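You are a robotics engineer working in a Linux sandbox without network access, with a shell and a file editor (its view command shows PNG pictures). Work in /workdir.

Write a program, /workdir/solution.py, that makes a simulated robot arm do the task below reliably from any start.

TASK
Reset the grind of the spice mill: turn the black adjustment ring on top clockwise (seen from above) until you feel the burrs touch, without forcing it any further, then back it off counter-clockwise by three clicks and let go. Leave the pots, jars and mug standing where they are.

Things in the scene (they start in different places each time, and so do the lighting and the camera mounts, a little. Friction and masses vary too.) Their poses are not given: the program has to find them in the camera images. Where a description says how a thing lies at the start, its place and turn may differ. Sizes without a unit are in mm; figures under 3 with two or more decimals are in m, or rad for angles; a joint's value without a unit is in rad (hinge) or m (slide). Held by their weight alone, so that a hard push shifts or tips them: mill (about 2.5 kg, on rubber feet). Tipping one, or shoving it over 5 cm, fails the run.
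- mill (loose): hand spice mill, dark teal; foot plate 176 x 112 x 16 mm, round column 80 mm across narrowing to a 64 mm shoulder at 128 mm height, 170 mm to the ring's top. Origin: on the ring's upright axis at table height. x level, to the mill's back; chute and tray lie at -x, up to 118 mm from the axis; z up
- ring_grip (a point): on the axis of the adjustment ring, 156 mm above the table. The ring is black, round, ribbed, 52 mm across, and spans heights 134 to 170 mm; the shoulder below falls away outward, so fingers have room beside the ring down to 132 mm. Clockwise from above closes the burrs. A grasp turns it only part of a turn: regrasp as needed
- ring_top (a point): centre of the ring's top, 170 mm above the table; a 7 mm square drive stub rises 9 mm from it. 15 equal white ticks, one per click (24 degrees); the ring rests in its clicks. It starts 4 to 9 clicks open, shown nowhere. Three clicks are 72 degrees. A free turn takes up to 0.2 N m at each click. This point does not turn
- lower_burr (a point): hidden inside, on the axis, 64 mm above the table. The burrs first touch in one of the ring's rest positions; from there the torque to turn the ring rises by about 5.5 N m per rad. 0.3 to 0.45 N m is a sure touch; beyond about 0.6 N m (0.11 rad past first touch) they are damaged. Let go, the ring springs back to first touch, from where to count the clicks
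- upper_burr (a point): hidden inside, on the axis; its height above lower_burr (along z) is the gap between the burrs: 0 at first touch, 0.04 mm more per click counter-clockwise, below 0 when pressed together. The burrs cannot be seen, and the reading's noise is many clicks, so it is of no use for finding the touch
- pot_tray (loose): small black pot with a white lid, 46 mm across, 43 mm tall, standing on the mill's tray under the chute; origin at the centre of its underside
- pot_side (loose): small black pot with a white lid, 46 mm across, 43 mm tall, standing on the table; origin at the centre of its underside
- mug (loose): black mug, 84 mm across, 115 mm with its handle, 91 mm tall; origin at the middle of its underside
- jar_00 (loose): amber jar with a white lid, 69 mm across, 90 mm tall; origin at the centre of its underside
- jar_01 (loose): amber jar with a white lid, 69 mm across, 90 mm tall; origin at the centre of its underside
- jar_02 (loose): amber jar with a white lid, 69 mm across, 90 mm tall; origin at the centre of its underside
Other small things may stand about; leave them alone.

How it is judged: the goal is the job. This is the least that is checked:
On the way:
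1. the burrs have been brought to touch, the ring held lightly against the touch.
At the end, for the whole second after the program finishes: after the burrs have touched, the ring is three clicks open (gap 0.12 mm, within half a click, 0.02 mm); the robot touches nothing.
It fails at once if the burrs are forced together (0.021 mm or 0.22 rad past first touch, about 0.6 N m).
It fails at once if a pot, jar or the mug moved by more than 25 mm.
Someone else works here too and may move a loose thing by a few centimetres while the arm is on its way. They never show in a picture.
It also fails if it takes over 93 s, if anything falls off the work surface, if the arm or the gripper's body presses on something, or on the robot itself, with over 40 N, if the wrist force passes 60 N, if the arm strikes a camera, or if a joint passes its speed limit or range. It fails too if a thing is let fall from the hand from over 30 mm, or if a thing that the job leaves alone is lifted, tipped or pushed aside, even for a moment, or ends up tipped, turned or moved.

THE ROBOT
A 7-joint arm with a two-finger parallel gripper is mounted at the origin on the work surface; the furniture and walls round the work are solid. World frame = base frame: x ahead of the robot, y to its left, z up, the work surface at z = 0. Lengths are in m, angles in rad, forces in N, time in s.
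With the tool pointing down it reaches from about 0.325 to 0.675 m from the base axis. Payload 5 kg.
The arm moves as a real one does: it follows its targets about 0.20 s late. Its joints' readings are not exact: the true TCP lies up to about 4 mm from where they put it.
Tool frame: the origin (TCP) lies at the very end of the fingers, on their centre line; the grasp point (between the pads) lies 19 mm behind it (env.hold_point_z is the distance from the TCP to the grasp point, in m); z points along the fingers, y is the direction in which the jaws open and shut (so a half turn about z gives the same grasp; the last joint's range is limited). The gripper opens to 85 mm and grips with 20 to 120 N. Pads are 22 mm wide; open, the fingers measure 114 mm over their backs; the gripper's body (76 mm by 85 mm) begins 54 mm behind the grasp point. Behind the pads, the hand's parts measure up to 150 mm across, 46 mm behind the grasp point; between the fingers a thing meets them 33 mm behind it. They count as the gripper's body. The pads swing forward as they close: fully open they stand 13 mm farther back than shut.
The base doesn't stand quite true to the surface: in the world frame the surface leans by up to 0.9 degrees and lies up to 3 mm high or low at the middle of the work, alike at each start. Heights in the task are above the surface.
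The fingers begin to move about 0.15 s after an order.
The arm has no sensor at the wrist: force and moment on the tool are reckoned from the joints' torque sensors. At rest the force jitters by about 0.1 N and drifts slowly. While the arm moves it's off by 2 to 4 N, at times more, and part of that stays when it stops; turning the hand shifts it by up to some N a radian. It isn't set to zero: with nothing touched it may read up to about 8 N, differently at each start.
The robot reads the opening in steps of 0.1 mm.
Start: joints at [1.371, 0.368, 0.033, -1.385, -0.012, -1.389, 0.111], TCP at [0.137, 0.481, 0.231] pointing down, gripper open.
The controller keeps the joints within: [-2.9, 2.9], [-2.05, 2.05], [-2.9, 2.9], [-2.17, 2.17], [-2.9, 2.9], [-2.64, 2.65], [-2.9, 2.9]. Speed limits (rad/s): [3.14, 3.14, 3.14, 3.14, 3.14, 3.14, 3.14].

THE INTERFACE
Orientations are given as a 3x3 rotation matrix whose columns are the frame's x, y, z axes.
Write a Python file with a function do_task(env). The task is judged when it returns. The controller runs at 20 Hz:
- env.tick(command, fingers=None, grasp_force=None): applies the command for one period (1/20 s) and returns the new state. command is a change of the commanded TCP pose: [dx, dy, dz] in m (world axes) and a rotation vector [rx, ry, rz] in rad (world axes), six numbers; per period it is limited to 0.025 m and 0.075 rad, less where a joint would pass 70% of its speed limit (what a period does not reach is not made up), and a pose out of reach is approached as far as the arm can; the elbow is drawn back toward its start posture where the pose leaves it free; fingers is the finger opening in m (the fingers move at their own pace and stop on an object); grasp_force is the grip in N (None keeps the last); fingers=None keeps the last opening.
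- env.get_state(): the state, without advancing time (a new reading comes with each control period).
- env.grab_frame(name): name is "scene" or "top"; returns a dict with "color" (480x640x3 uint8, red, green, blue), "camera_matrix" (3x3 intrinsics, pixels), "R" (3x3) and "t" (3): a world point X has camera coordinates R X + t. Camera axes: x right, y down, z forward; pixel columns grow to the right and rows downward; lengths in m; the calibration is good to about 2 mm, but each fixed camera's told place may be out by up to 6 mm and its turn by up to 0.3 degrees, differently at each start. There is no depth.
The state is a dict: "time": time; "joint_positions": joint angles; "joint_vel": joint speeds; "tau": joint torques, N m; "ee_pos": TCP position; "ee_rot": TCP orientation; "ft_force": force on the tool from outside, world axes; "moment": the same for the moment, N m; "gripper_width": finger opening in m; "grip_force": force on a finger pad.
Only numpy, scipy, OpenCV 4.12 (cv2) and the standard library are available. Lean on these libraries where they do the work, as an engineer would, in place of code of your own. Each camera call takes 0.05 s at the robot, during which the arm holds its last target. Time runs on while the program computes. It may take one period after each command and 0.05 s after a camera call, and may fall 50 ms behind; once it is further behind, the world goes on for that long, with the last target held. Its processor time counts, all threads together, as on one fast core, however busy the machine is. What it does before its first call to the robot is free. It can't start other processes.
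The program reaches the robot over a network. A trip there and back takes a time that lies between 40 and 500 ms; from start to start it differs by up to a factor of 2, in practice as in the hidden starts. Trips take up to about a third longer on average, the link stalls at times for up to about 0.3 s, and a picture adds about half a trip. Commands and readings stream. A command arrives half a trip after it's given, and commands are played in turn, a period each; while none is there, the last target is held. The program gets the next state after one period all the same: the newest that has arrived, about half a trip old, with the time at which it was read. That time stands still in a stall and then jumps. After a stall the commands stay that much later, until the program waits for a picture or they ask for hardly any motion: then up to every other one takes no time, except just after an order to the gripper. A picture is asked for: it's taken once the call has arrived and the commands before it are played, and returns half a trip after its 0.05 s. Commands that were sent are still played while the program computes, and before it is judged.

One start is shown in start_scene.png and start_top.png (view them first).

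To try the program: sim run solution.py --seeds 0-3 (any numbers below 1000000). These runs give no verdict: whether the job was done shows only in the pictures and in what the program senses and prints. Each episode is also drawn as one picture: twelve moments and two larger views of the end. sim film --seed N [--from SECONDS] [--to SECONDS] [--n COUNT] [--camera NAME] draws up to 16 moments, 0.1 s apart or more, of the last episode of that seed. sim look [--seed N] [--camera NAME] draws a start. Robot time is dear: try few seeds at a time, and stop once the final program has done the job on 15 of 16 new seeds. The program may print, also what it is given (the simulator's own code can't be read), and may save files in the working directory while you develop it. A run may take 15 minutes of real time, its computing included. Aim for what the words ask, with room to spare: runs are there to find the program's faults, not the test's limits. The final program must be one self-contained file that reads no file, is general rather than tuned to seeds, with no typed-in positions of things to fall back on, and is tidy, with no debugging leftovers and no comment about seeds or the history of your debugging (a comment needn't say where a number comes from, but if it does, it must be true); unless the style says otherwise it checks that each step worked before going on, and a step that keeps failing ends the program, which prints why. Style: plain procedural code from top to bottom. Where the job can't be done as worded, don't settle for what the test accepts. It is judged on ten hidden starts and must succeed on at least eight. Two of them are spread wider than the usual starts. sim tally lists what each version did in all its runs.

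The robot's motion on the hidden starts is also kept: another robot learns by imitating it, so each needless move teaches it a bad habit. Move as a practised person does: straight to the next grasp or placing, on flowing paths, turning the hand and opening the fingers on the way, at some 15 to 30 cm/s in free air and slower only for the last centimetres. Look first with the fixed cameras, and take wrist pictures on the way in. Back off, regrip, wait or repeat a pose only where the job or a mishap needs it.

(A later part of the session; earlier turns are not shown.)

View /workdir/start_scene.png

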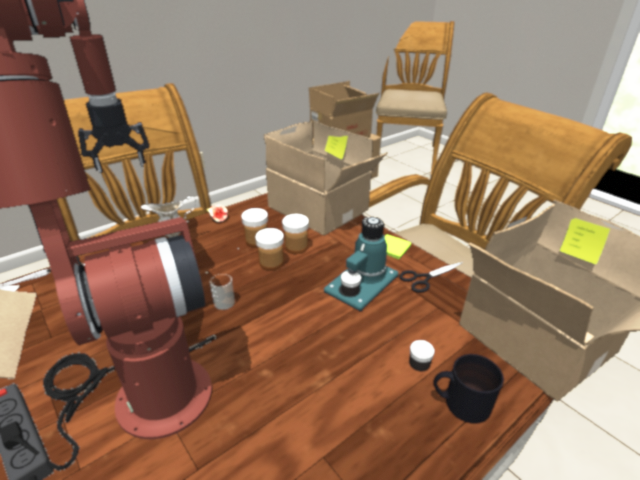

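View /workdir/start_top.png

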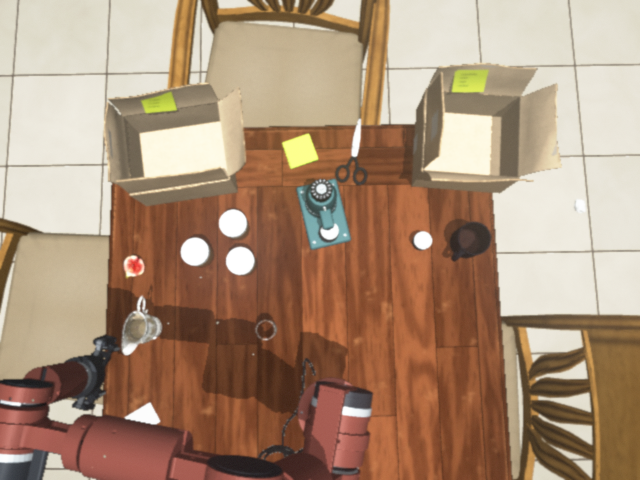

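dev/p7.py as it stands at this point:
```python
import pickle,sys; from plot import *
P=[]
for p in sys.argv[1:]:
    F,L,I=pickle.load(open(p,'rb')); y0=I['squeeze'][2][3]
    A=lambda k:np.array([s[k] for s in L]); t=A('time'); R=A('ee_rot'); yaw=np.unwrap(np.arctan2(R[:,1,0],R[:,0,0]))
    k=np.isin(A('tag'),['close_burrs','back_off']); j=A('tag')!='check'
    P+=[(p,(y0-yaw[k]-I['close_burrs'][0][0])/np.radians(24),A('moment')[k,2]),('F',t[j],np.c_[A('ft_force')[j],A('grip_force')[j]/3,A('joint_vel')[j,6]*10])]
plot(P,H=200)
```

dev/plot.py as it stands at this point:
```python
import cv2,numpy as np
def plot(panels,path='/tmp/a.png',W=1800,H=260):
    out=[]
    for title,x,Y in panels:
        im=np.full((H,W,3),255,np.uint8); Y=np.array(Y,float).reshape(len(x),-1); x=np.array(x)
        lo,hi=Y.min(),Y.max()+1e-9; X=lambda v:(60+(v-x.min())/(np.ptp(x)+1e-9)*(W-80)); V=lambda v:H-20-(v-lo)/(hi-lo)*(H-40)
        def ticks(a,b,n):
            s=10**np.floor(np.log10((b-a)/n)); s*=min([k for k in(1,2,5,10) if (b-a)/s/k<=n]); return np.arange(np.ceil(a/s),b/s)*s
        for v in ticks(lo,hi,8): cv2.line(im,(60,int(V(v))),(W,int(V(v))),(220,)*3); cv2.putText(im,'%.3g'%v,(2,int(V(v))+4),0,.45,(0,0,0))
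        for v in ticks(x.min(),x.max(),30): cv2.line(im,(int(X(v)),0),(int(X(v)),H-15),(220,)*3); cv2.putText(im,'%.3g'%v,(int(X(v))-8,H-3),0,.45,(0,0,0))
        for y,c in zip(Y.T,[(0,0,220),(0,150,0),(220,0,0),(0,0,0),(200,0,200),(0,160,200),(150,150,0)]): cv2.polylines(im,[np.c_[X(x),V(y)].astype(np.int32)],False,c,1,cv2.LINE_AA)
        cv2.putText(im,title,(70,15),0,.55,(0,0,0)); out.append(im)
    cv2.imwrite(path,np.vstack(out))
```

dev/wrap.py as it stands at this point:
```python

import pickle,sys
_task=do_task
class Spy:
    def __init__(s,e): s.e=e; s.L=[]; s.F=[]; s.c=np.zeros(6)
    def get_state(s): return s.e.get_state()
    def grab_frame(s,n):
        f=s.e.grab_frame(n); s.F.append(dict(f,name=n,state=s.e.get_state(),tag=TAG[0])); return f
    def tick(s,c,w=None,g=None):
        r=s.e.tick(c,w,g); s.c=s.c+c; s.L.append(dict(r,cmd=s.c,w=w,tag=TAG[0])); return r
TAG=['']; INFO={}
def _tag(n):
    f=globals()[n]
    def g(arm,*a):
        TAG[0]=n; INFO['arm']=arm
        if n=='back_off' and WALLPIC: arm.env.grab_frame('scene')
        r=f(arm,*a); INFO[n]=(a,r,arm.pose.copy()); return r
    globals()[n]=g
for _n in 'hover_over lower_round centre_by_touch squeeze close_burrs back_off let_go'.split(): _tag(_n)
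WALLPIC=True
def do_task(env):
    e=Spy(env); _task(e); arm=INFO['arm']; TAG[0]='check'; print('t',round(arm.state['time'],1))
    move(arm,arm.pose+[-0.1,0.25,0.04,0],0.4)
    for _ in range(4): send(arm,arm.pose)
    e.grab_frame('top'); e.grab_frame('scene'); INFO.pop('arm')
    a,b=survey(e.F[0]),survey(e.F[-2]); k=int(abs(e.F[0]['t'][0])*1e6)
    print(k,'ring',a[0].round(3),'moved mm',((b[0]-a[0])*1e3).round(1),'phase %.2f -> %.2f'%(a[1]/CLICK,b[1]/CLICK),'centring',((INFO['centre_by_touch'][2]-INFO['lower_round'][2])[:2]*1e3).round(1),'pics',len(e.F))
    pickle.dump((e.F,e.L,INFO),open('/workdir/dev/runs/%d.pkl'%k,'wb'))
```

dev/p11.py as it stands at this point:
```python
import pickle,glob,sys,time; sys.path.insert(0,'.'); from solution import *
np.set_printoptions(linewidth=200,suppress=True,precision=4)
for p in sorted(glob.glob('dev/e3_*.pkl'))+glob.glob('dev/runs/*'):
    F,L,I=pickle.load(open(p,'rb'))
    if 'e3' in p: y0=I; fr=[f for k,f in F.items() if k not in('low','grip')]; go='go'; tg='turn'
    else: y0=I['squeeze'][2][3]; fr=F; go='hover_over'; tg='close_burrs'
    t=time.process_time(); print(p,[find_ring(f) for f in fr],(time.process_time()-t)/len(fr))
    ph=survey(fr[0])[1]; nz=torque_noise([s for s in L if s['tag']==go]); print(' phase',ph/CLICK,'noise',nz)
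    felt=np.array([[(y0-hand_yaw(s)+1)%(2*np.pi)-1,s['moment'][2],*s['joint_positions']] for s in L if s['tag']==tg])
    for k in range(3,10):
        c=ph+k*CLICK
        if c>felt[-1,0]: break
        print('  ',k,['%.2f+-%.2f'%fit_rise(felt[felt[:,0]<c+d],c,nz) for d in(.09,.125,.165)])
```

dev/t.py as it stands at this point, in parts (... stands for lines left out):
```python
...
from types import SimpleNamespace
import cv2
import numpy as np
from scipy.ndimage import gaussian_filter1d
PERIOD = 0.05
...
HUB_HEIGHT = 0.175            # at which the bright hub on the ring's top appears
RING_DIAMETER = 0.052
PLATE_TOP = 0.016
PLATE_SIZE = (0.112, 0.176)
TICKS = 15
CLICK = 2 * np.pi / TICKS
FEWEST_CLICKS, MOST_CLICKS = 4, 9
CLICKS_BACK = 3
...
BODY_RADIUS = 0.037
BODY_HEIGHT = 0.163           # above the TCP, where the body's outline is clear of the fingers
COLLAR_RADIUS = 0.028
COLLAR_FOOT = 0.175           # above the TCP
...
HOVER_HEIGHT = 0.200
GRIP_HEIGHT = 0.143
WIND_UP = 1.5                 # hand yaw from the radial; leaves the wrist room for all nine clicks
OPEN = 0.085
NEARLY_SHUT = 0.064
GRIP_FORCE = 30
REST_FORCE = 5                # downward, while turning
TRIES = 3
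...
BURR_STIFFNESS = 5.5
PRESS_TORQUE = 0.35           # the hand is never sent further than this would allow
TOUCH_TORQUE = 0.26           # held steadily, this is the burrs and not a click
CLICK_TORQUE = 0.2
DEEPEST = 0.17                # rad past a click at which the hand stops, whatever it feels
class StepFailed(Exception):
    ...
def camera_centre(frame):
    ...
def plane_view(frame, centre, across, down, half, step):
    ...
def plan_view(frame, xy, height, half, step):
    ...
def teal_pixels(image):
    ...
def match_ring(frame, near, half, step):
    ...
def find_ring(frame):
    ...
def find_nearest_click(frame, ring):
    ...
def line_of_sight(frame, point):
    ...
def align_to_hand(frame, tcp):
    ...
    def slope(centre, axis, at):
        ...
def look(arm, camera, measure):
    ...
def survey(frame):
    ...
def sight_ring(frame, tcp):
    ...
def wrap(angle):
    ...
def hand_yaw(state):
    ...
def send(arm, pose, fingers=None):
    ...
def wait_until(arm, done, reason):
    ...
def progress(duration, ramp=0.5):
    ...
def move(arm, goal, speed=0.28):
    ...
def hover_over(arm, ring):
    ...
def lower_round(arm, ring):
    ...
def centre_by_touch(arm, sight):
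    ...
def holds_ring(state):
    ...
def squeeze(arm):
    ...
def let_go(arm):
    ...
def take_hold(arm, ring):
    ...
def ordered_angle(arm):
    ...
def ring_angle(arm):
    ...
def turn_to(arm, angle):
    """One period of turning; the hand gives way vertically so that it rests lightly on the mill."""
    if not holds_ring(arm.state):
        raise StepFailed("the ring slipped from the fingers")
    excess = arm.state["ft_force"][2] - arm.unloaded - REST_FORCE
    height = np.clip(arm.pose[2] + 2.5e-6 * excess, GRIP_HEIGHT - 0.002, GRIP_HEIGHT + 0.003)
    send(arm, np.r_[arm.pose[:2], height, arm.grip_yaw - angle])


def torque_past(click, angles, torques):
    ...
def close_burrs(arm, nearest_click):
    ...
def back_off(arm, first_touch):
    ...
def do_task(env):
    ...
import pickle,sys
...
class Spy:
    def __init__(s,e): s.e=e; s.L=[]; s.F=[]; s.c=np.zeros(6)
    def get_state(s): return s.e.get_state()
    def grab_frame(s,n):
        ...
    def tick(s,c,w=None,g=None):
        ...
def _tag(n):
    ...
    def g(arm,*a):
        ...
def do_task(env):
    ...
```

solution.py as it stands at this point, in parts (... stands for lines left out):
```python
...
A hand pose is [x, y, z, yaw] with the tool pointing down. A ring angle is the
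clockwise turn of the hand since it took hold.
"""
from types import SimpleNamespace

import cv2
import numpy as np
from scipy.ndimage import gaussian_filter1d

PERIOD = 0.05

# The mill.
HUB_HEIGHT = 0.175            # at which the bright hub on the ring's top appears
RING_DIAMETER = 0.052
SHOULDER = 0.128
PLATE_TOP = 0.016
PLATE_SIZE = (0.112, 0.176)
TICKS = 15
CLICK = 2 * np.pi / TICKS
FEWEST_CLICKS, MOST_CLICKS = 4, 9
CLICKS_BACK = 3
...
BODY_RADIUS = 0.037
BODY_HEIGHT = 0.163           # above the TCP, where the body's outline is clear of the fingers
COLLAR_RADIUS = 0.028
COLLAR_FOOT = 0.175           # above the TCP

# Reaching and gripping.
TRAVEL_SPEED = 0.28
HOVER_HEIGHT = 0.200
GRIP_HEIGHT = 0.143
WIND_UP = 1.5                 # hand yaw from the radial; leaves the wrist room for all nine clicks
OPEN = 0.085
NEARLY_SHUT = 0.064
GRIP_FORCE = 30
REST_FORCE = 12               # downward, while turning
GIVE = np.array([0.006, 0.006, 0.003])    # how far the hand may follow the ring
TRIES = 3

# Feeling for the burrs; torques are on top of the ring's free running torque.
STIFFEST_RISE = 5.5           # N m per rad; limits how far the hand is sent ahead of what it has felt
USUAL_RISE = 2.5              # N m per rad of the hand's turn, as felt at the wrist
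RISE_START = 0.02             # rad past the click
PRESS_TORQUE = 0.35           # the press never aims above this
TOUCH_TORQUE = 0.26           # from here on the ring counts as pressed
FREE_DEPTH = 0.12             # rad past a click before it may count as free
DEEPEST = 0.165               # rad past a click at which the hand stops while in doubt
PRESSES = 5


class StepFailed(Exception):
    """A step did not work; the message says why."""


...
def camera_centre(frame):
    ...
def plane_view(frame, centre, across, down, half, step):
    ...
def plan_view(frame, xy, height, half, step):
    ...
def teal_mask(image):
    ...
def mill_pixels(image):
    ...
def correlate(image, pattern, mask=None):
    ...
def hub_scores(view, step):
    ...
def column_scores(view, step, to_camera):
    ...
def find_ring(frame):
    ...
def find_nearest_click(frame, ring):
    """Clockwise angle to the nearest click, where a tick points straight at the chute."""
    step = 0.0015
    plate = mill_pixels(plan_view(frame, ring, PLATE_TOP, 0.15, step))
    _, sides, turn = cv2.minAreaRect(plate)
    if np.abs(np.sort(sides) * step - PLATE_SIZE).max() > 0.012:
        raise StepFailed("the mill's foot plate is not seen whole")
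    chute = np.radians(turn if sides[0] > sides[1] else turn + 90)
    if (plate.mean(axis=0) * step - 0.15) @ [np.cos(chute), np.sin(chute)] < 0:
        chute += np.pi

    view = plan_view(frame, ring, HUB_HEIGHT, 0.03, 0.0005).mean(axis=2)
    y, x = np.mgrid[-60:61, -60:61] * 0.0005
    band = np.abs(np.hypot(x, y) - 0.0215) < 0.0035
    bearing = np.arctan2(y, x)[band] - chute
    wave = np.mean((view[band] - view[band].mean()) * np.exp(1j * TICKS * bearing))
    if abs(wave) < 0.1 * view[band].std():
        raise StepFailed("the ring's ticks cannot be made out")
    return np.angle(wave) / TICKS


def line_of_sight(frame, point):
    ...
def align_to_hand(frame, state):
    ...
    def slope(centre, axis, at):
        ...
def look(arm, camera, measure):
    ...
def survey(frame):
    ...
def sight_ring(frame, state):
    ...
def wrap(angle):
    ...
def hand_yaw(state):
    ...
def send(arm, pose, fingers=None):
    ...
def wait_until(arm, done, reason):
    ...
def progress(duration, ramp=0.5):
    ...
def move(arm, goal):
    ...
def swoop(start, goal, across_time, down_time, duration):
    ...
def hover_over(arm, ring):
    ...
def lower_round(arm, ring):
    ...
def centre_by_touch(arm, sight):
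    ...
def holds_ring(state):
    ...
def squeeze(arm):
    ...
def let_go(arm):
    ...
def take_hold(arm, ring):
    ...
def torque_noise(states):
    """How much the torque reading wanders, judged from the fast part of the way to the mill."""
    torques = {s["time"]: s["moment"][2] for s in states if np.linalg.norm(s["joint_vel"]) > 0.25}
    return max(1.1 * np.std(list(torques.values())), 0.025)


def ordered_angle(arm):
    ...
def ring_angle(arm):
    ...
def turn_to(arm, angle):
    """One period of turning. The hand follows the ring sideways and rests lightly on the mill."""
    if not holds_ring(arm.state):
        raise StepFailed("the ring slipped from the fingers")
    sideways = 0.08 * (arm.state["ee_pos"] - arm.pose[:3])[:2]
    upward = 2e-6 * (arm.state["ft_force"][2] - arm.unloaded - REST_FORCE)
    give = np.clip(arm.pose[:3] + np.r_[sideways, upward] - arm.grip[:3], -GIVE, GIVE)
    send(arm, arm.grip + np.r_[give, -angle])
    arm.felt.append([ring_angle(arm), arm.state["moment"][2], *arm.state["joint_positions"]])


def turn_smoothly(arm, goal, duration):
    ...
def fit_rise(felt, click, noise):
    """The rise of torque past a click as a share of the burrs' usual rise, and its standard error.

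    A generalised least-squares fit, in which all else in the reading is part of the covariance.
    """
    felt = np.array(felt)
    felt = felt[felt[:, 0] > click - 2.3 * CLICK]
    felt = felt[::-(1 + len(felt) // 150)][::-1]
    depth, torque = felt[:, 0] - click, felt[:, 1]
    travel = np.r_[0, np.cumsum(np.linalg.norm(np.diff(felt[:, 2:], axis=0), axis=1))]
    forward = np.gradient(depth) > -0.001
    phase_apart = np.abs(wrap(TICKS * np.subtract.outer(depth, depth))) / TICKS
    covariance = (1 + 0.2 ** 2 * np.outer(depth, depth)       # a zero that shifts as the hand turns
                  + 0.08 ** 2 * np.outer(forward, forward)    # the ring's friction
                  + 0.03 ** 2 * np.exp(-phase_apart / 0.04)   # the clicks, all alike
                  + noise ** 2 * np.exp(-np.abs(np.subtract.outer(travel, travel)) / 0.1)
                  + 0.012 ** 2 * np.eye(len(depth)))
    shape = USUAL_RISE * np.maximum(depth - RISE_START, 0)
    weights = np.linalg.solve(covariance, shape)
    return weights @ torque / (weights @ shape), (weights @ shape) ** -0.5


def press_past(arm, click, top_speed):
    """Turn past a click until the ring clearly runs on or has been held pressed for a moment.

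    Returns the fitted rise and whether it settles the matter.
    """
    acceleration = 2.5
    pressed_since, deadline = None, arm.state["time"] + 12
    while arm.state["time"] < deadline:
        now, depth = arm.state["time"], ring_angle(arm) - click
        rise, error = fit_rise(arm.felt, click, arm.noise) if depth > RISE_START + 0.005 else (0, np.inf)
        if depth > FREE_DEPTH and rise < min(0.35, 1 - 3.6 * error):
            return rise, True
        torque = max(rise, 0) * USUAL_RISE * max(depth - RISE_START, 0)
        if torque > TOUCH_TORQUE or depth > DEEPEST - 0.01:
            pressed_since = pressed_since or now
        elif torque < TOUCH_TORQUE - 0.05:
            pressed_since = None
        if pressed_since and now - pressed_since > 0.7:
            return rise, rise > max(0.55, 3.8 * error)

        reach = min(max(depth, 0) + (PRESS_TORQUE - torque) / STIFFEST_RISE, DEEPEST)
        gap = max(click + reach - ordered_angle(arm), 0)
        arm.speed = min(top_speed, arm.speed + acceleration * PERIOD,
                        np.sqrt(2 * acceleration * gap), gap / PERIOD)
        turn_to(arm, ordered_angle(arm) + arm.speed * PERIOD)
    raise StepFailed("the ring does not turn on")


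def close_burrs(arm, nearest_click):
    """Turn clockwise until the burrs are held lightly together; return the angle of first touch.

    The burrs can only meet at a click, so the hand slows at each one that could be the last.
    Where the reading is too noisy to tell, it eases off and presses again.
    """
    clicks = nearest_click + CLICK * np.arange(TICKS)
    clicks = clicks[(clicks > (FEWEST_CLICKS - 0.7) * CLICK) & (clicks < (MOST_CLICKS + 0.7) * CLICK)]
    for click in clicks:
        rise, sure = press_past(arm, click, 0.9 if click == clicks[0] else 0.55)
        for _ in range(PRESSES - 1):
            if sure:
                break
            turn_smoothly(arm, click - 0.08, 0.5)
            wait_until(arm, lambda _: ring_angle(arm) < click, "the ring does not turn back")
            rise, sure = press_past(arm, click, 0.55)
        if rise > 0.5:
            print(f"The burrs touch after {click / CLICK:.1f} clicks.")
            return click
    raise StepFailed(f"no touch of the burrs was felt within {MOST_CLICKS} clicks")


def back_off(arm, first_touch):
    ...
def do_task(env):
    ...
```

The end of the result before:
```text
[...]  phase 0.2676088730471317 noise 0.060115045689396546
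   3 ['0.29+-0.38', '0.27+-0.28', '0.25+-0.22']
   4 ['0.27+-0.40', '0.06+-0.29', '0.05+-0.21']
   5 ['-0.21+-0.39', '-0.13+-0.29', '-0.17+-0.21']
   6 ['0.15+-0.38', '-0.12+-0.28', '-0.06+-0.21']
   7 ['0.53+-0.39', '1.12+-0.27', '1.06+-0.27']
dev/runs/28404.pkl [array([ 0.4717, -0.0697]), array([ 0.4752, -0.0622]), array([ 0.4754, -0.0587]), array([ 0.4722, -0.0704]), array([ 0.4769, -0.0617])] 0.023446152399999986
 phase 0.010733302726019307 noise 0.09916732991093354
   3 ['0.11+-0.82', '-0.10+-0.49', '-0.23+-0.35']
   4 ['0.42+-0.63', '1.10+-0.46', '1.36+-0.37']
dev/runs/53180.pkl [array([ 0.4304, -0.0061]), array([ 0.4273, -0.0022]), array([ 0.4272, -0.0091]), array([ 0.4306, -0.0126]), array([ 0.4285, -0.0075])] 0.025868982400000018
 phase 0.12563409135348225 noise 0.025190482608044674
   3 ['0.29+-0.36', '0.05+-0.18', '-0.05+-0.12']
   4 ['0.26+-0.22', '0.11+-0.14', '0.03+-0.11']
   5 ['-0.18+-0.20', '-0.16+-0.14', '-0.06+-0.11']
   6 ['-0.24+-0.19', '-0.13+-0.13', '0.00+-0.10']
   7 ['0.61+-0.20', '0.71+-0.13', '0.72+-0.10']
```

```bash
cd /workdir; python3 - <<'E'
s=open('solution.py').read()
def rep(a,b):
    global s
    assert a in s,a; s=s.replace(a,b)
rep("    return max(1.1 * np.std(list(torques.values())), 0.025)","    return max(1.1 * np.std(detrend(list(torques.values()))), 0.025)")
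rep("import gaussian_filter1d\n","import gaussian_filter1d\nfrom scipy.signal import detrend\n")
rep('''        if depth > FREE_DEPTH and rise < min(0.35, 1 - 3.6 * error):
            return rise, True
''','''        evidence = (rise - 0.45) / error ** 2
        if depth > FREE_DEPTH and evidence < -SURE:
            return evidence
''')
rep('''> 0.7:
            return rise, rise > max(0.55, 3.8 * error)''','''> (HOLD_TIME if evidence > 0 else 0):
            return evidence''')
rep("Returns the fitted rise and whether it settles the matter.","Returns the evidence: the log odds that the burrs touch at this click.")
rep("rise, sure = press","evidence = press"); rep("if sure:","if abs(evidence) > SURE:"); rep("if rise > 0.5:","if evidence > 0:")
rep("PRESSES = 5","HOLD_TIME = 0.7\nSURE = 4.5                    # log odds that settle whether the burrs touch\nPRESSES = 4                   # at most, at one click")
open('solution.py','w').write(s)
w=open('dev/wrap.py').read()
l=w.splitlines(); d=l.pop(); l.insert(-2,"    k=int(abs(e.F[0]['t'][0])*1e6)"); l.insert(-2,d)
w='\n'.join(l)+'''
_pp=press_past
def press_past(arm,c,v):
    e=_pp(arm,c,v); print('   click %.2f depth %.3f ev %.1f noise %.3f'%(c/CLICK,ring_angle(arm)-c,e,arm.noise),'rise %.2f+-%.2f'%fit_rise(arm.felt,c,arm.noise)); return e
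'''
open('dev/wrap.py','w').write(w)
E
cat > dev/p12.py <<'E'
import pickle,glob,sys,time; sys.path.insert(0,'.'); from solution import *
for p in sorted(glob.glob('dev/e3_*.pkl'))+glob.glob('dev/runs/*'):
    F,L,I=pickle.load(open(p,'rb')); f=F['top'] if 'e3' in p else F[0]; r=find_ring(f)
    v=plan_view(f,r,PLATE_TOP,.15,.0015); _,sd,t=cv2.minAreaRect(mill_pixels(v))
    v=v.astype(np.float32); g=np.clip((v[...,2]-v[...,0])/(v[...,2]+v[...,0]+1),-.15,.05)
    A=np.arange(-3,3,.1)+t; sc=[]
    for a in A:
        w=cv2.warpAffine(g,cv2.getRotationMatrix2D((100,100),a,1),(201,201),borderValue=-.15); sc.append((np.diff(w.sum(0))**2).sum()+(np.diff(w.sum(1))**2).sum())
    print(p,np.array(sd)*1.5,t,A[np.argmax(sc)])
E
python3 dev/p12.py; mkdir -p dev/old; mv dev/runs/* dev/old; cat solution.py dev/wrap.py > dev/t.py; sim run dev/t.py --seeds 3-6; python3 dev/p7.py dev/runs/*
```

View /tmp/a.png

```text
dev/e3_50476.pkl [172.27505493 109.85246658] 25.60218620300293 25.70218620300293
dev/e3_59070.pkl [110.11110306 173.6293602 ] 62.07102584838867 61.97102584838868
dev/e3_61198.pkl [110.88829422 174.30928802] 66.80140686035156 66.80140686035156
dev/runs/28404.pkl [108.28232574 173.58661652] 82.87498474121094 82.87498474121094
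dev/runs/53180.pkl [172.64039612 109.23077774] 4.879273891448975 4.779273891448977
seed 3: stopped at 18.22 s: the program stopped with an error, or used up its computing time (18.22 s)
  peaks (forces smoothed over 0.04 s; joint_speed as a share of its limit): {'wrist_N': 26.91, 'joint_speed': 0.31}
  printed:
    Traceback (most recent call last):
      File "/workdir/dev/t.py", line 506, in do_task
        move(arm,arm.pose+[-0.1,0.25,0.04,0],0.4)
        ~~~~^^^^^^^^^^^^^^^^^^^^^^^^^^^^^^^^^^^^^
    TypeError: move() takes 2 positional arguments but 3 were given
       click 4.13 depth 0.127 ev -31.5 noise 0.025 rise -0.13+-0.14
       click 5.13 depth 0.122 ev -28.5 noise 0.025 rise -0.08+-0.14
       click 6.13 depth 0.127 ev -15.8 noise 0.025 rise 0.19+-0.13
       click 7.13 depth 0.152 ev 45.9 noise 0.025 rise 0.94+-0.10
    The burrs touch after 7.1 clicks.
    Done: the ring is 3 clicks open.
    t 18.2
seed 4: stopped at 24.82 s: the program stopped with an error, or used up its computing time (24.82 s)
  peaks (forces smoothed over 0.04 s; joint_speed as a share of its limit): {'wrist_N': 33.02, 'joint_speed': 0.3}
  printed:
    Traceback (most recent call last):
      File "/workdir/dev/t.py", line 506, in do_task
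        move(arm,arm.pose+[-0.1,0.25,0.04,0],0.4)
        ~~~~^^^^^^^^^^^^^^^^^^^^^^^^^^^^^^^^^^^^^
    TypeError: move() takes 2 positional arguments but 3 were given
       click 3.54 depth 0.121 ev -16.9 noise 0.033 rise -0.08+-0.18
       click 4.54 depth 0.122 ev -20.8 noise 0.033 rise -0.13+-0.17
       click 5.54 depth 0.122 ev -14.3 noise 0.033 rise 0.06+-0.17
       click 6.54 depth 0.122 ev -4.8 noise 0.033 rise 0.32+-0.16
       click 7.54 depth 0.123 ev -26.4 noise 0.033 rise -0.25+-0.16
       click 8.54 depth 0.132 ev 31.0 noise 0.033 rise 1.17+-0.15
    The burrs touch after 8.5 clicks.
    Done: the ring is 3 clicks open.
    t 24.8
seed 5: stopped at 22.17 s: the program stopped with an error, or used up its computing time (22.17 s)
  peaks (forces smoothed over 0.04 s; joint_speed as a share of its limit): {'wrist_N': 26.77, 'joint_speed': 0.31}
  printed:
    Traceback (most recent call last):
      File "/workdir/dev/t.py", line 506, in do_task
        move(arm,arm.pose+[-0.1,0.25,0.04,0],0.4)
        ~~~~^^^^^^^^^^^^^^^^^^^^^^^^^^^^^^^^^^^^^
    TypeError: move() takes 2 positional arguments but 3 were given
       click 3.47 depth 0.127 ev -5.1 noise 0.123 rise -0.92+-0.52
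       click 4.47 depth 0.127 ev -5.0 noise 0.123 rise -0.88+-0.51
       click 5.47 depth 0.157 ev -4.6 noise 0.123 rise -0.36+-0.42
       click 6.47 depth 0.133 ev 3.6 noise 0.123 rise 1.27+-0.48
       click 6.47 depth 0.115 ev 7.0 noise 0.123 rise 1.40+-0.37
    The burrs touch after 6.5 clicks.
    Done: the ring is 3 clicks open.
    t 22.1
seed 6: stopped at 24.72 s: the program stopped with an error, or used up its computing time (24.72 s)
  peaks (forces smoothed over 0.04 s; joint_speed as a share of its limit): {'wrist_N': 39.24, 'joint_speed': 0.31}
  printed:
    Traceback (most recent call last):
      File "/workdir/dev/t.py", line 506, in do_task
        move(arm,arm.pose+[-0.1,0.25,0.04,0],0.4)
        ~~~~^^^^^^^^^^^^^^^^^^^^^^^^^^^^^^^^^^^^^
    TypeError: move() takes 2 positional arguments but 3 were given
       click 4.01 depth 0.128 ev -6.8 noise 0.097 rise -0.74+-0.42
       click 5.01 depth 0.159 ev -1.3 noise 0.097 rise 0.31+-0.34
       click 5.01 depth 0.159 ev -1.3 noise 0.097 rise 0.38+-0.24
       click 5.01 depth 0.121 ev -5.5 noise 0.097 rise 0.20+-0.21
       click 6.01 depth 0.105 ev 2.7 noise 0.097 rise 1.07+-0.48
       click 6.01 depth 0.142 ev 9.0 noise 0.097 rise 1.14+-0.28
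    The burrs touch after 6.0 clicks.
    Done: the ring is 3 clicks open.
    t 24.7
seed 3 drawn, picture: /workdir/pics/film_17_3.png
seed 4 drawn, picture: /workdir/pics/film_17_4.png
seed 5 drawn, picture: /workdir/pics/film_17_5.png
seed 6 drawn, picture: /workdir/pics/film_17_6.png
4 run
Traceback (most recent call last):
  File "/workdir/dev/p7.py", line 4, in <module>
    F,L,I=pickle.load(open(p,'rb')); y0=I['squeeze'][2][3]
                      ~~~~^^^^^^^^
FileNotFoundError: [Errno 2] No such file or directory: 'dev/runs/*'
```

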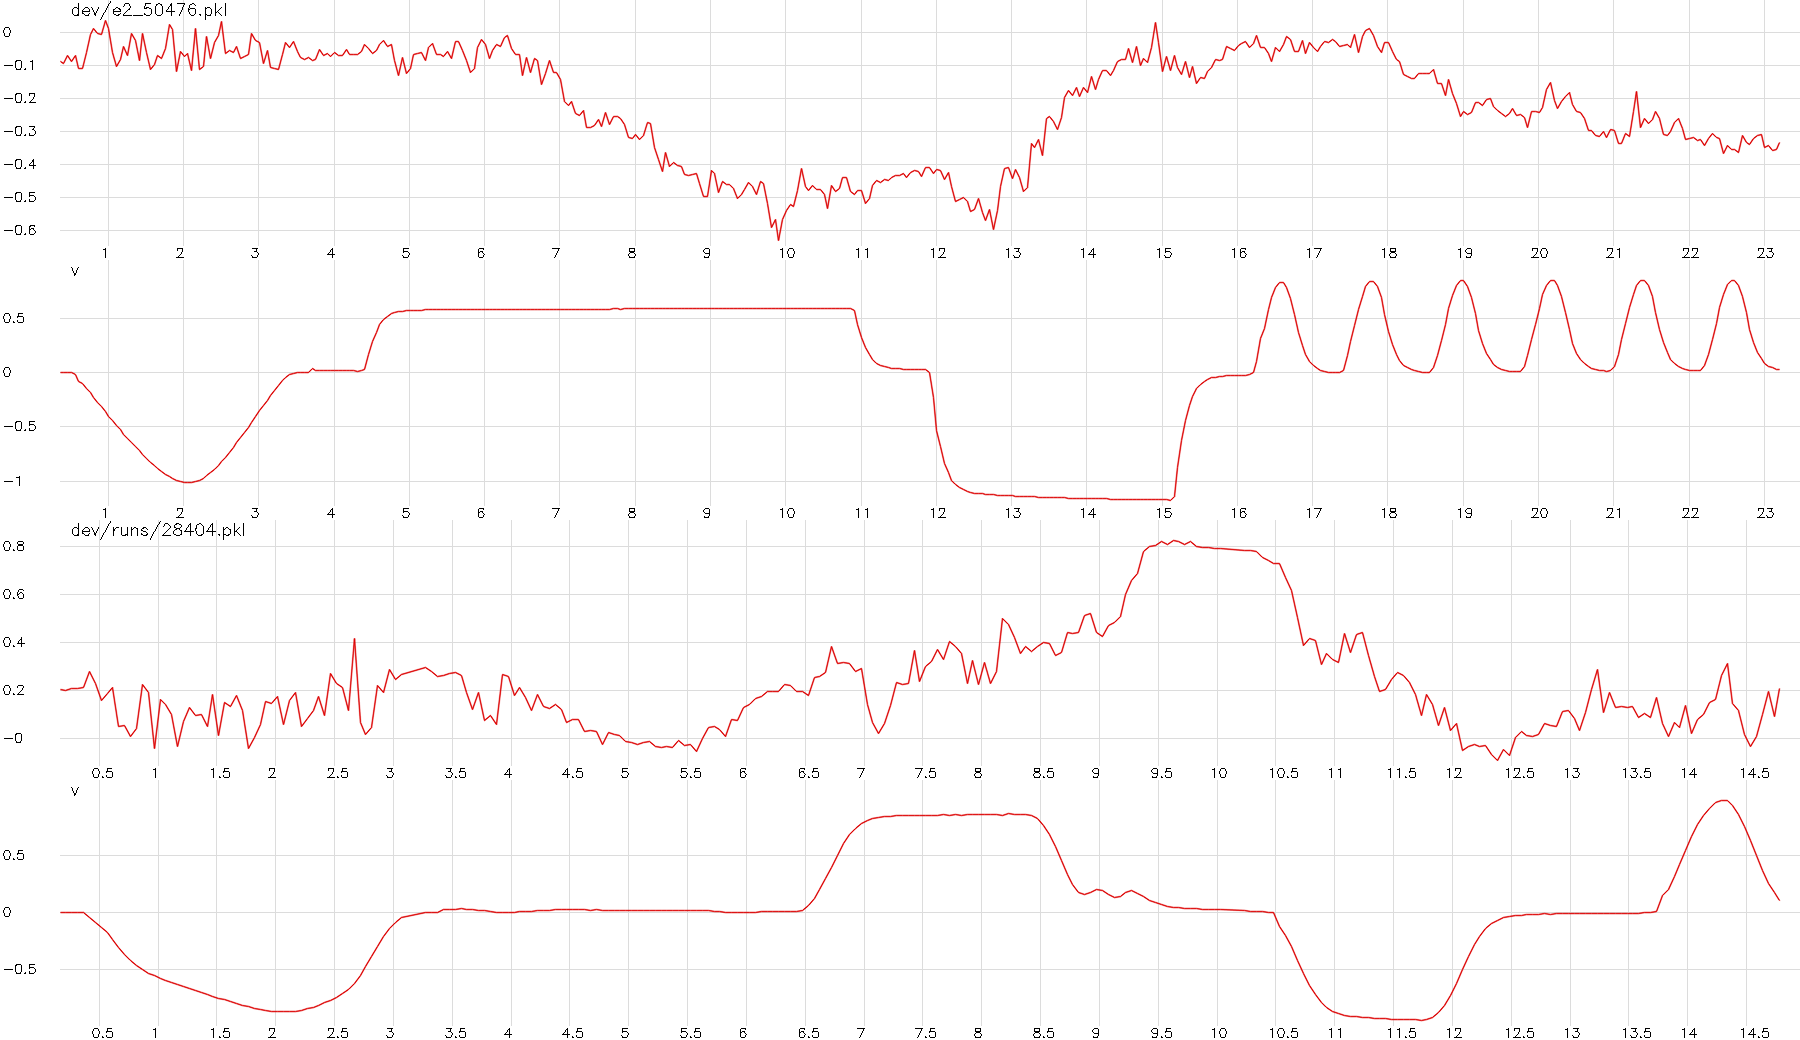

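```bash
cd /workdir; sed -i 's/0.04,0\],0.4)/0.04,0])/' dev/wrap.py; cat solution.py dev/wrap.py > dev/t.py; sim run dev/t.py --seeds 5-6; python3 dev/p7.py dev/runs/* dev/old/28404.pkl
```

View /tmp/a.png

```text
seed 5: ran (25.48 s)
  peaks (forces smoothed over 0.04 s; joint_speed as a share of its limit): {'wrist_N': 26.77, 'joint_speed': 0.31}
  printed:
       click 3.47 depth 0.127 ev -5.1 noise 0.123 rise -0.92+-0.52
       click 4.47 depth 0.127 ev -5.0 noise 0.123 rise -0.88+-0.51
       click 5.47 depth 0.157 ev -4.6 noise 0.123 rise -0.36+-0.42
       click 6.47 depth 0.133 ev 3.6 noise 0.123 rise 1.27+-0.48
       click 6.47 depth 0.115 ev 7.0 noise 0.123 rise 1.40+-0.37
    The burrs touch after 6.5 clicks.
    Done: the ring is 3 clicks open.
    t 22.1
    53027 ring [0.445 0.099] moved mm [-0.7 -0.6] phase 0.47 -> 0.01 centring [0.5 0.6] pics 5
seed 6: ran (27.93 s)
  peaks (forces smoothed over 0.04 s; joint_speed as a share of its limit): {'wrist_N': 39.24, 'joint_speed': 0.31}
  printed:
       click 4.01 depth 0.128 ev -6.8 noise 0.097 rise -0.74+-0.42
       click 5.01 depth 0.159 ev -1.3 noise 0.097 rise 0.31+-0.34
       click 5.01 depth 0.159 ev -1.3 noise 0.097 rise 0.38+-0.24
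       click 5.01 depth 0.121 ev -5.5 noise 0.097 rise 0.20+-0.21
       click 6.01 depth 0.105 ev 2.7 noise 0.097 rise 1.07+-0.48
       click 6.01 depth 0.142 ev 9.0 noise 0.097 rise 1.14+-0.28
    The burrs touch after 6.0 clicks.
    Done: the ring is 3 clicks open.
    t 24.7
    28404 ring [ 0.472 -0.07 ] moved mm [ 0.4 -0. ] phase 0.01 -> 0.00 centring [-1.  -0.9] pics 5
seed 5 drawn, picture: /workdir/pics/film_19_5.png
seed 6 drawn, picture: /workdir/pics/film_19_6.png
2 run
```

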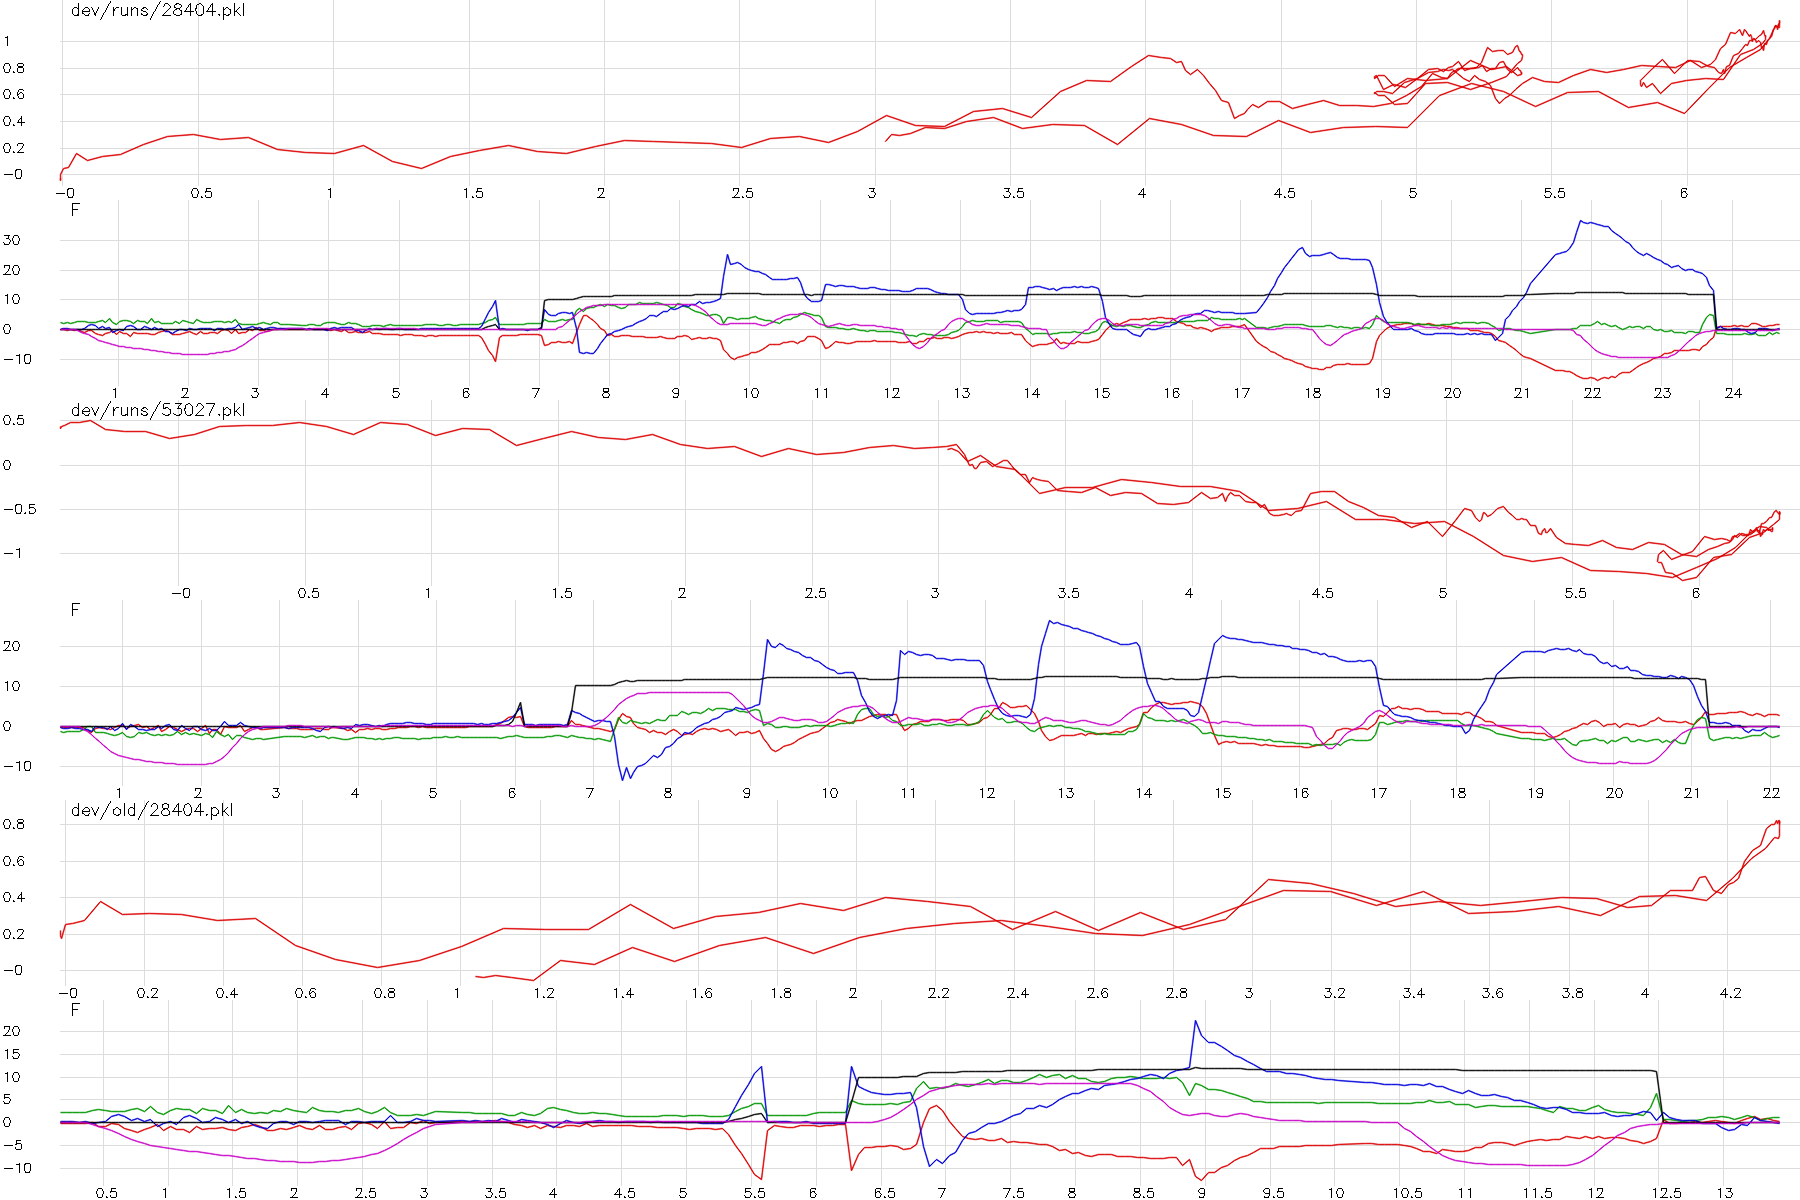

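```bash
cd /workdir; cat > dev/p13.py <<'E'
import pickle,sys; from plot import *
P=[]
for p in ['dev/e2_59070.pkl','dev/e3_59070.pkl','dev/runs/28404.pkl']:
    F,L,I=pickle.load(open(p,'rb'))
    A=lambda k:np.array([s[k] for s in L]); t=A('time'); R=A('ee_rot'); yaw=np.unwrap(np.arctan2(R[:,1,0],R[:,0,0]))
    c=A('cmd')[:,-1]; c=c-c[0]+yaw[0]
    P+=[(p+' yaw err mrad',t,np.clip((yaw-c)*1e3,-5,5)),('tau7-Mz, Mz',t,np.c_[A('tau')[:,6]-A('moment')[:,2],A('moment')[:,2]])]
plot(P,H=220)
E
python3 dev/p13.py
```

View /tmp/a.png

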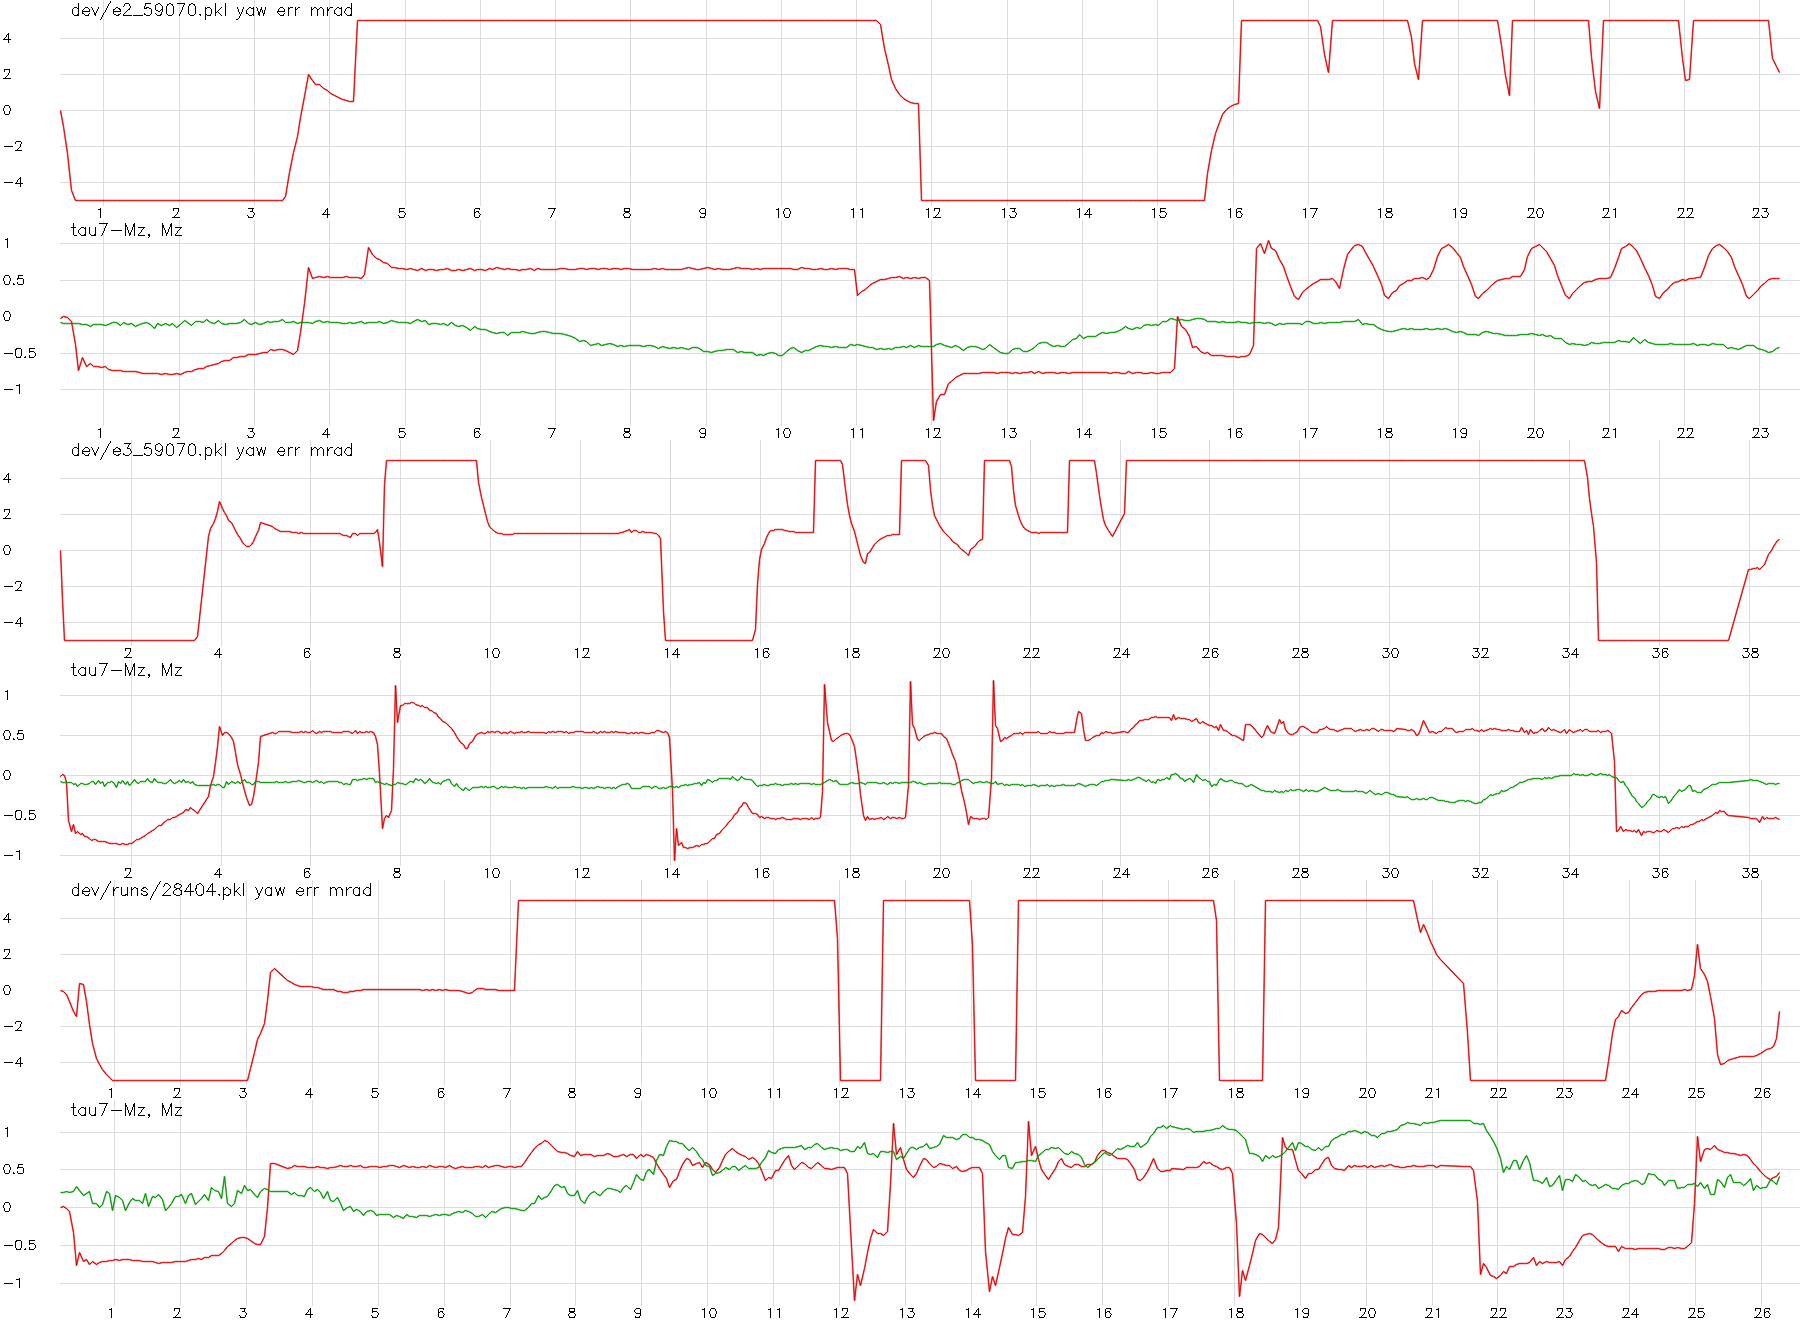

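```bash
cd /workdir; cat > dev/p14.py <<'E'
import pickle,glob,sys; sys.path.insert(0,'.'); from solution import *
from scipy.optimize import minimize
from scipy.linalg import cho_factor,cho_solve,solve_triangular
np.set_printoptions(linewidth=200,suppress=True,precision=3)
for p in glob.glob('dev/e2_*.pkl')+glob.glob('dev/runs/*')+glob.glob('dev/old/53*'):
    F,L,I=pickle.load(open(p,'rb')); L=list({s['time']:s for s in L}.values())
    A=lambda k:np.array([s[k] for s in L]); yaw=np.unwrap([hand_yaw(s) for s in L]); m=A('moment')[:,2]; tag=A('tag')
    g=np.isin(tag,['close_burrs','back_off'])*1.; K0=1+np.cos(np.subtract.outer(yaw,yaw))+0.05*np.cos(2*np.subtract.outer(yaw,yaw))
    if g.any():
        d=I['squeeze'][2][3]-yaw-I['close_burrs'][1]; w=np.maximum(d-.02,0)*g; fw=(np.gradient(d)>-.001)*g
        K0=K0+9*np.outer(w,w)+.01*np.outer(fw,fw)+np.outer(g,g)*(.01+.03**2*np.exp(-np.abs(wrap(15*np.subtract.outer(d,d)))/15/.04))
    print(p,'approach noise %.3f'%torque_noise([s for s in L if s['tag'] in('go','hover_over','lower_round')]))
    for o in(1,2):
        tr=np.r_[0,np.cumsum(np.linalg.norm(np.diff(A('joint_positions'),axis=0),o,axis=1))]; D=np.abs(np.subtract.outer(tr,tr))
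        def z(x):
            e=np.exp(x); c=np.linalg.cholesky(K0+e[0]**2*np.exp(-D/e[1])+e[2]**2*np.eye(len(m))); return solve_triangular(c,m,lower=True),np.log(np.diag(c)).sum()
        r=minimize(lambda x:(lambda a:.5*a[0]@a[0]+a[1])(z(x)),np.log([.05,.1,.01]),method='Nelder-Mead',options=dict(xatol=.02,fatol=.02)); zz=z(r.x)[0]
        print('  norm',o,np.exp(r.x),round(r.fun,1),'kurt %.1f'%(zz**4).mean())
E
OMP_NUM_THREADS=1 python3 dev/p14.py
```

```text
dev/e2_50476.pkl approach noise 0.046
  norm 1 [0.047 0.14  0.008] -1393.2 kurt 2.8
  norm 2 [0.048 0.107 0.008] -1395.7 kurt 2.8
dev/e2_59070.pkl approach noise 0.025
  norm 1 [0.03  0.152 0.007] -1573.8 kurt 3.0
  norm 2 [0.028 0.099 0.007] -1575.0 kurt 2.9
dev/runs/28404.pkl approach noise 0.097
  norm 1 [0.113 0.226 0.01 ] -1318.6 kurt 3.9
  norm 2 [0.116 0.147 0.01 ] -1315.8 kurt 4.0
dev/runs/53027.pkl approach noise 0.123
  norm 1 [0.118 0.143 0.009] -1119.1 kurt 4.0
  norm 2 [0.118 0.091 0.009] -1122.2 kurt 4.3
dev/old/53180.pkl approach noise 0.025
  norm 1 [0.037 0.209 0.009] -1203.9 kurt 9.2
  norm 2 [0.041 0.167 0.009] -1206.2 kurt 9.1
```

```bash
cd /workdir; python3 - <<'E'
s=open('solution.py').read()
def rep(a,b):
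    global s
    assert a in s,a; s=s.replace(a,b)
i=s.index("    phase_apart ="); j=s.index("    shape = USUAL")
s=s[:i]+'''    apart = np.subtract.outer(depth, depth)
    zero = 1 + (0.1 + 6 * noise) ** 2 * np.cos(apart)       # shifts as the hand turns
    friction = 0.08 ** 2 * np.outer(forward, forward)
    detents = 0.03 ** 2 * np.exp(-np.abs(wrap(TICKS * apart)) / TICKS / 0.04)
    wander = noise ** 2 * np.exp(-np.abs(np.subtract.outer(travel, travel)) / 0.1)
    covariance = zero + friction + detents + wander + 0.012 ** 2 * np.eye(len(depth))
'''+s[j:]
rep("evidence = (rise - 0.45) / error ** 2","evidence = np.clip(rise - 0.45, -0.65, 0.65) / error ** 2      # a freak reading counts no extra")
rep("SURE = 4.5 ","SURE = 5.5 "); rep("PRESSES = 4","PRESSES = 5")
rep("NEARLY_SHUT = 0.064","NEARLY_SHUT = 0.062"); rep("REST_FORCE = 12 ","REST_FORCE = 10 ")
rep('''    upward = 2e-6 * (arm.state["ft_force"][2] - arm.unloaded - REST_FORCE)
''','''    excess = arm.state["ft_force"][2] - arm.unloaded - REST_FORCE
    upward = 2e-6 * excess + 4e-6 * (excess - np.clip(excess, -10, 10))
''')
rep("PLATE_SIZE).max() > 0.012","PLATE_SIZE).max() > 0.025")
open('solution.py','w').write(s)
E
cat > dev/mc.py <<'E'
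import sys; sys.path.insert(0,'.'); import solution as S; from solution import *
from multiprocessing import Pool
S.print=lambda *a:None
class Toy:
    def __init__(s,r,sig,lag,k):
        s.__dict__.update(r=r,sig=sig,k=k,a=0.,c=0.,t=1.,n=r.normal()*sig,Q=[0.]*lag,wall=r.uniform(4,9)*CLICK,ph=r.uniform(0,7),amp=r.uniform(0,8)*sig,mx=-9,held=0)
        s.st=s.read(1)
    def read(s,dr):
        d=s.a-s.wall; u=wrap(15*d)/15; s.mx=max(s.mx,d); s.held+=d>0.04
        m=s.k*max(d-.015,0)+.04*dr+.06*np.tanh(u/.005)*np.exp(-abs(u)/.05)+s.amp*np.cos(s.a+s.ph)+s.n+.008*s.r.normal()
        return dict(time=s.t,moment=[0,0,m],ft_force=[0,0,10],ee_pos=np.zeros(3),ee_rot=np.array([[np.cos(s.a)],[-np.sin(s.a)]]),joint_positions=[s.a,.03*s.t],grip_force=30,gripper_width=.0512)
    def tick(s,c,w,g):
        s.c-=c[5]; s.Q.append(s.c); da=.38*(s.Q.pop(0)-s.a); s.a+=da; s.t+=.05
        rho=np.exp(-np.hypot(da,.0015)/.1); s.n=s.n*rho+s.sig*np.sqrt(1-rho**2)*s.r.normal()
        return s.read(1 if da>-1e-4 else -1)
def one(a):
    seed,sig,lag,k=a; r=np.random.default_rng(seed); e=Toy(r,sig,lag,k or r.uniform(2.1,3))
    arm=SimpleNamespace(env=e,state=e.st,history=[],pose=np.zeros(4),grip=np.zeros(4),unloaded=0,noise=max(.025,sig*r.normal(1,.12)),speed=0,felt=[])
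    try: c=close_burrs(arm,wrap(15*(e.wall+r.normal(-.005,.012)))/15)
    except StepFailed: c=99
    return round((c-e.wall)/CLICK),e.t-1,e.mx
if __name__=='__main__':
    with Pool(4) as p:
        for sig,lag,k in[(.025,4,0),(.045,4,0),(.07,4,0),(.12,4,0),(.18,4,0),(.045,12,0),(.12,12,0),(.045,4,5.5)]:
            R=np.array(p.map(one,[(i,sig,lag,k) for i in range(200)])); ok=R[:,0]==0
            print(sig,lag,k,'early',(R[:,0]<0).sum(),'late',(R[:,0]>0).sum(),'t',np.percentile(R[:,1],[50,100]).round(1),'depth',np.percentile(R[ok,2],[0,50,100]).round(3),flush=True)
E
OMP_NUM_THREADS=1 OPENBLAS_NUM_THREADS=1 python3 dev/mc.py
```

```text
0.025 4 0 early 0 late 0 t [ 7.9 11.4] depth [0.097 0.14  0.174]
0.045 4 0 early 0 late 0 t [ 8.  16.4] depth [0.089 0.14  0.174]
0.07 4 0 early 0 late 0 t [11.9 24.9] depth [0.094 0.142 0.188]
0.12 4 0 early 5 late 1 t [26.7 53.8] depth [0.087 0.153 0.185]
0.18 4 0 early 16 late 11 t [38.7 79.6] depth [0.07  0.154 0.188]
0.045 12 0 early 0 late 0 t [12.5 26.8] depth [0.079 0.135 0.177]
0.12 12 0 early 10 late 1 t [46.2 98.6] depth [0.085 0.151 0.188]
0.045 4 5.5 early 0 late 0 t [ 8.2 15.1] depth [0.068 0.086 0.105]
```

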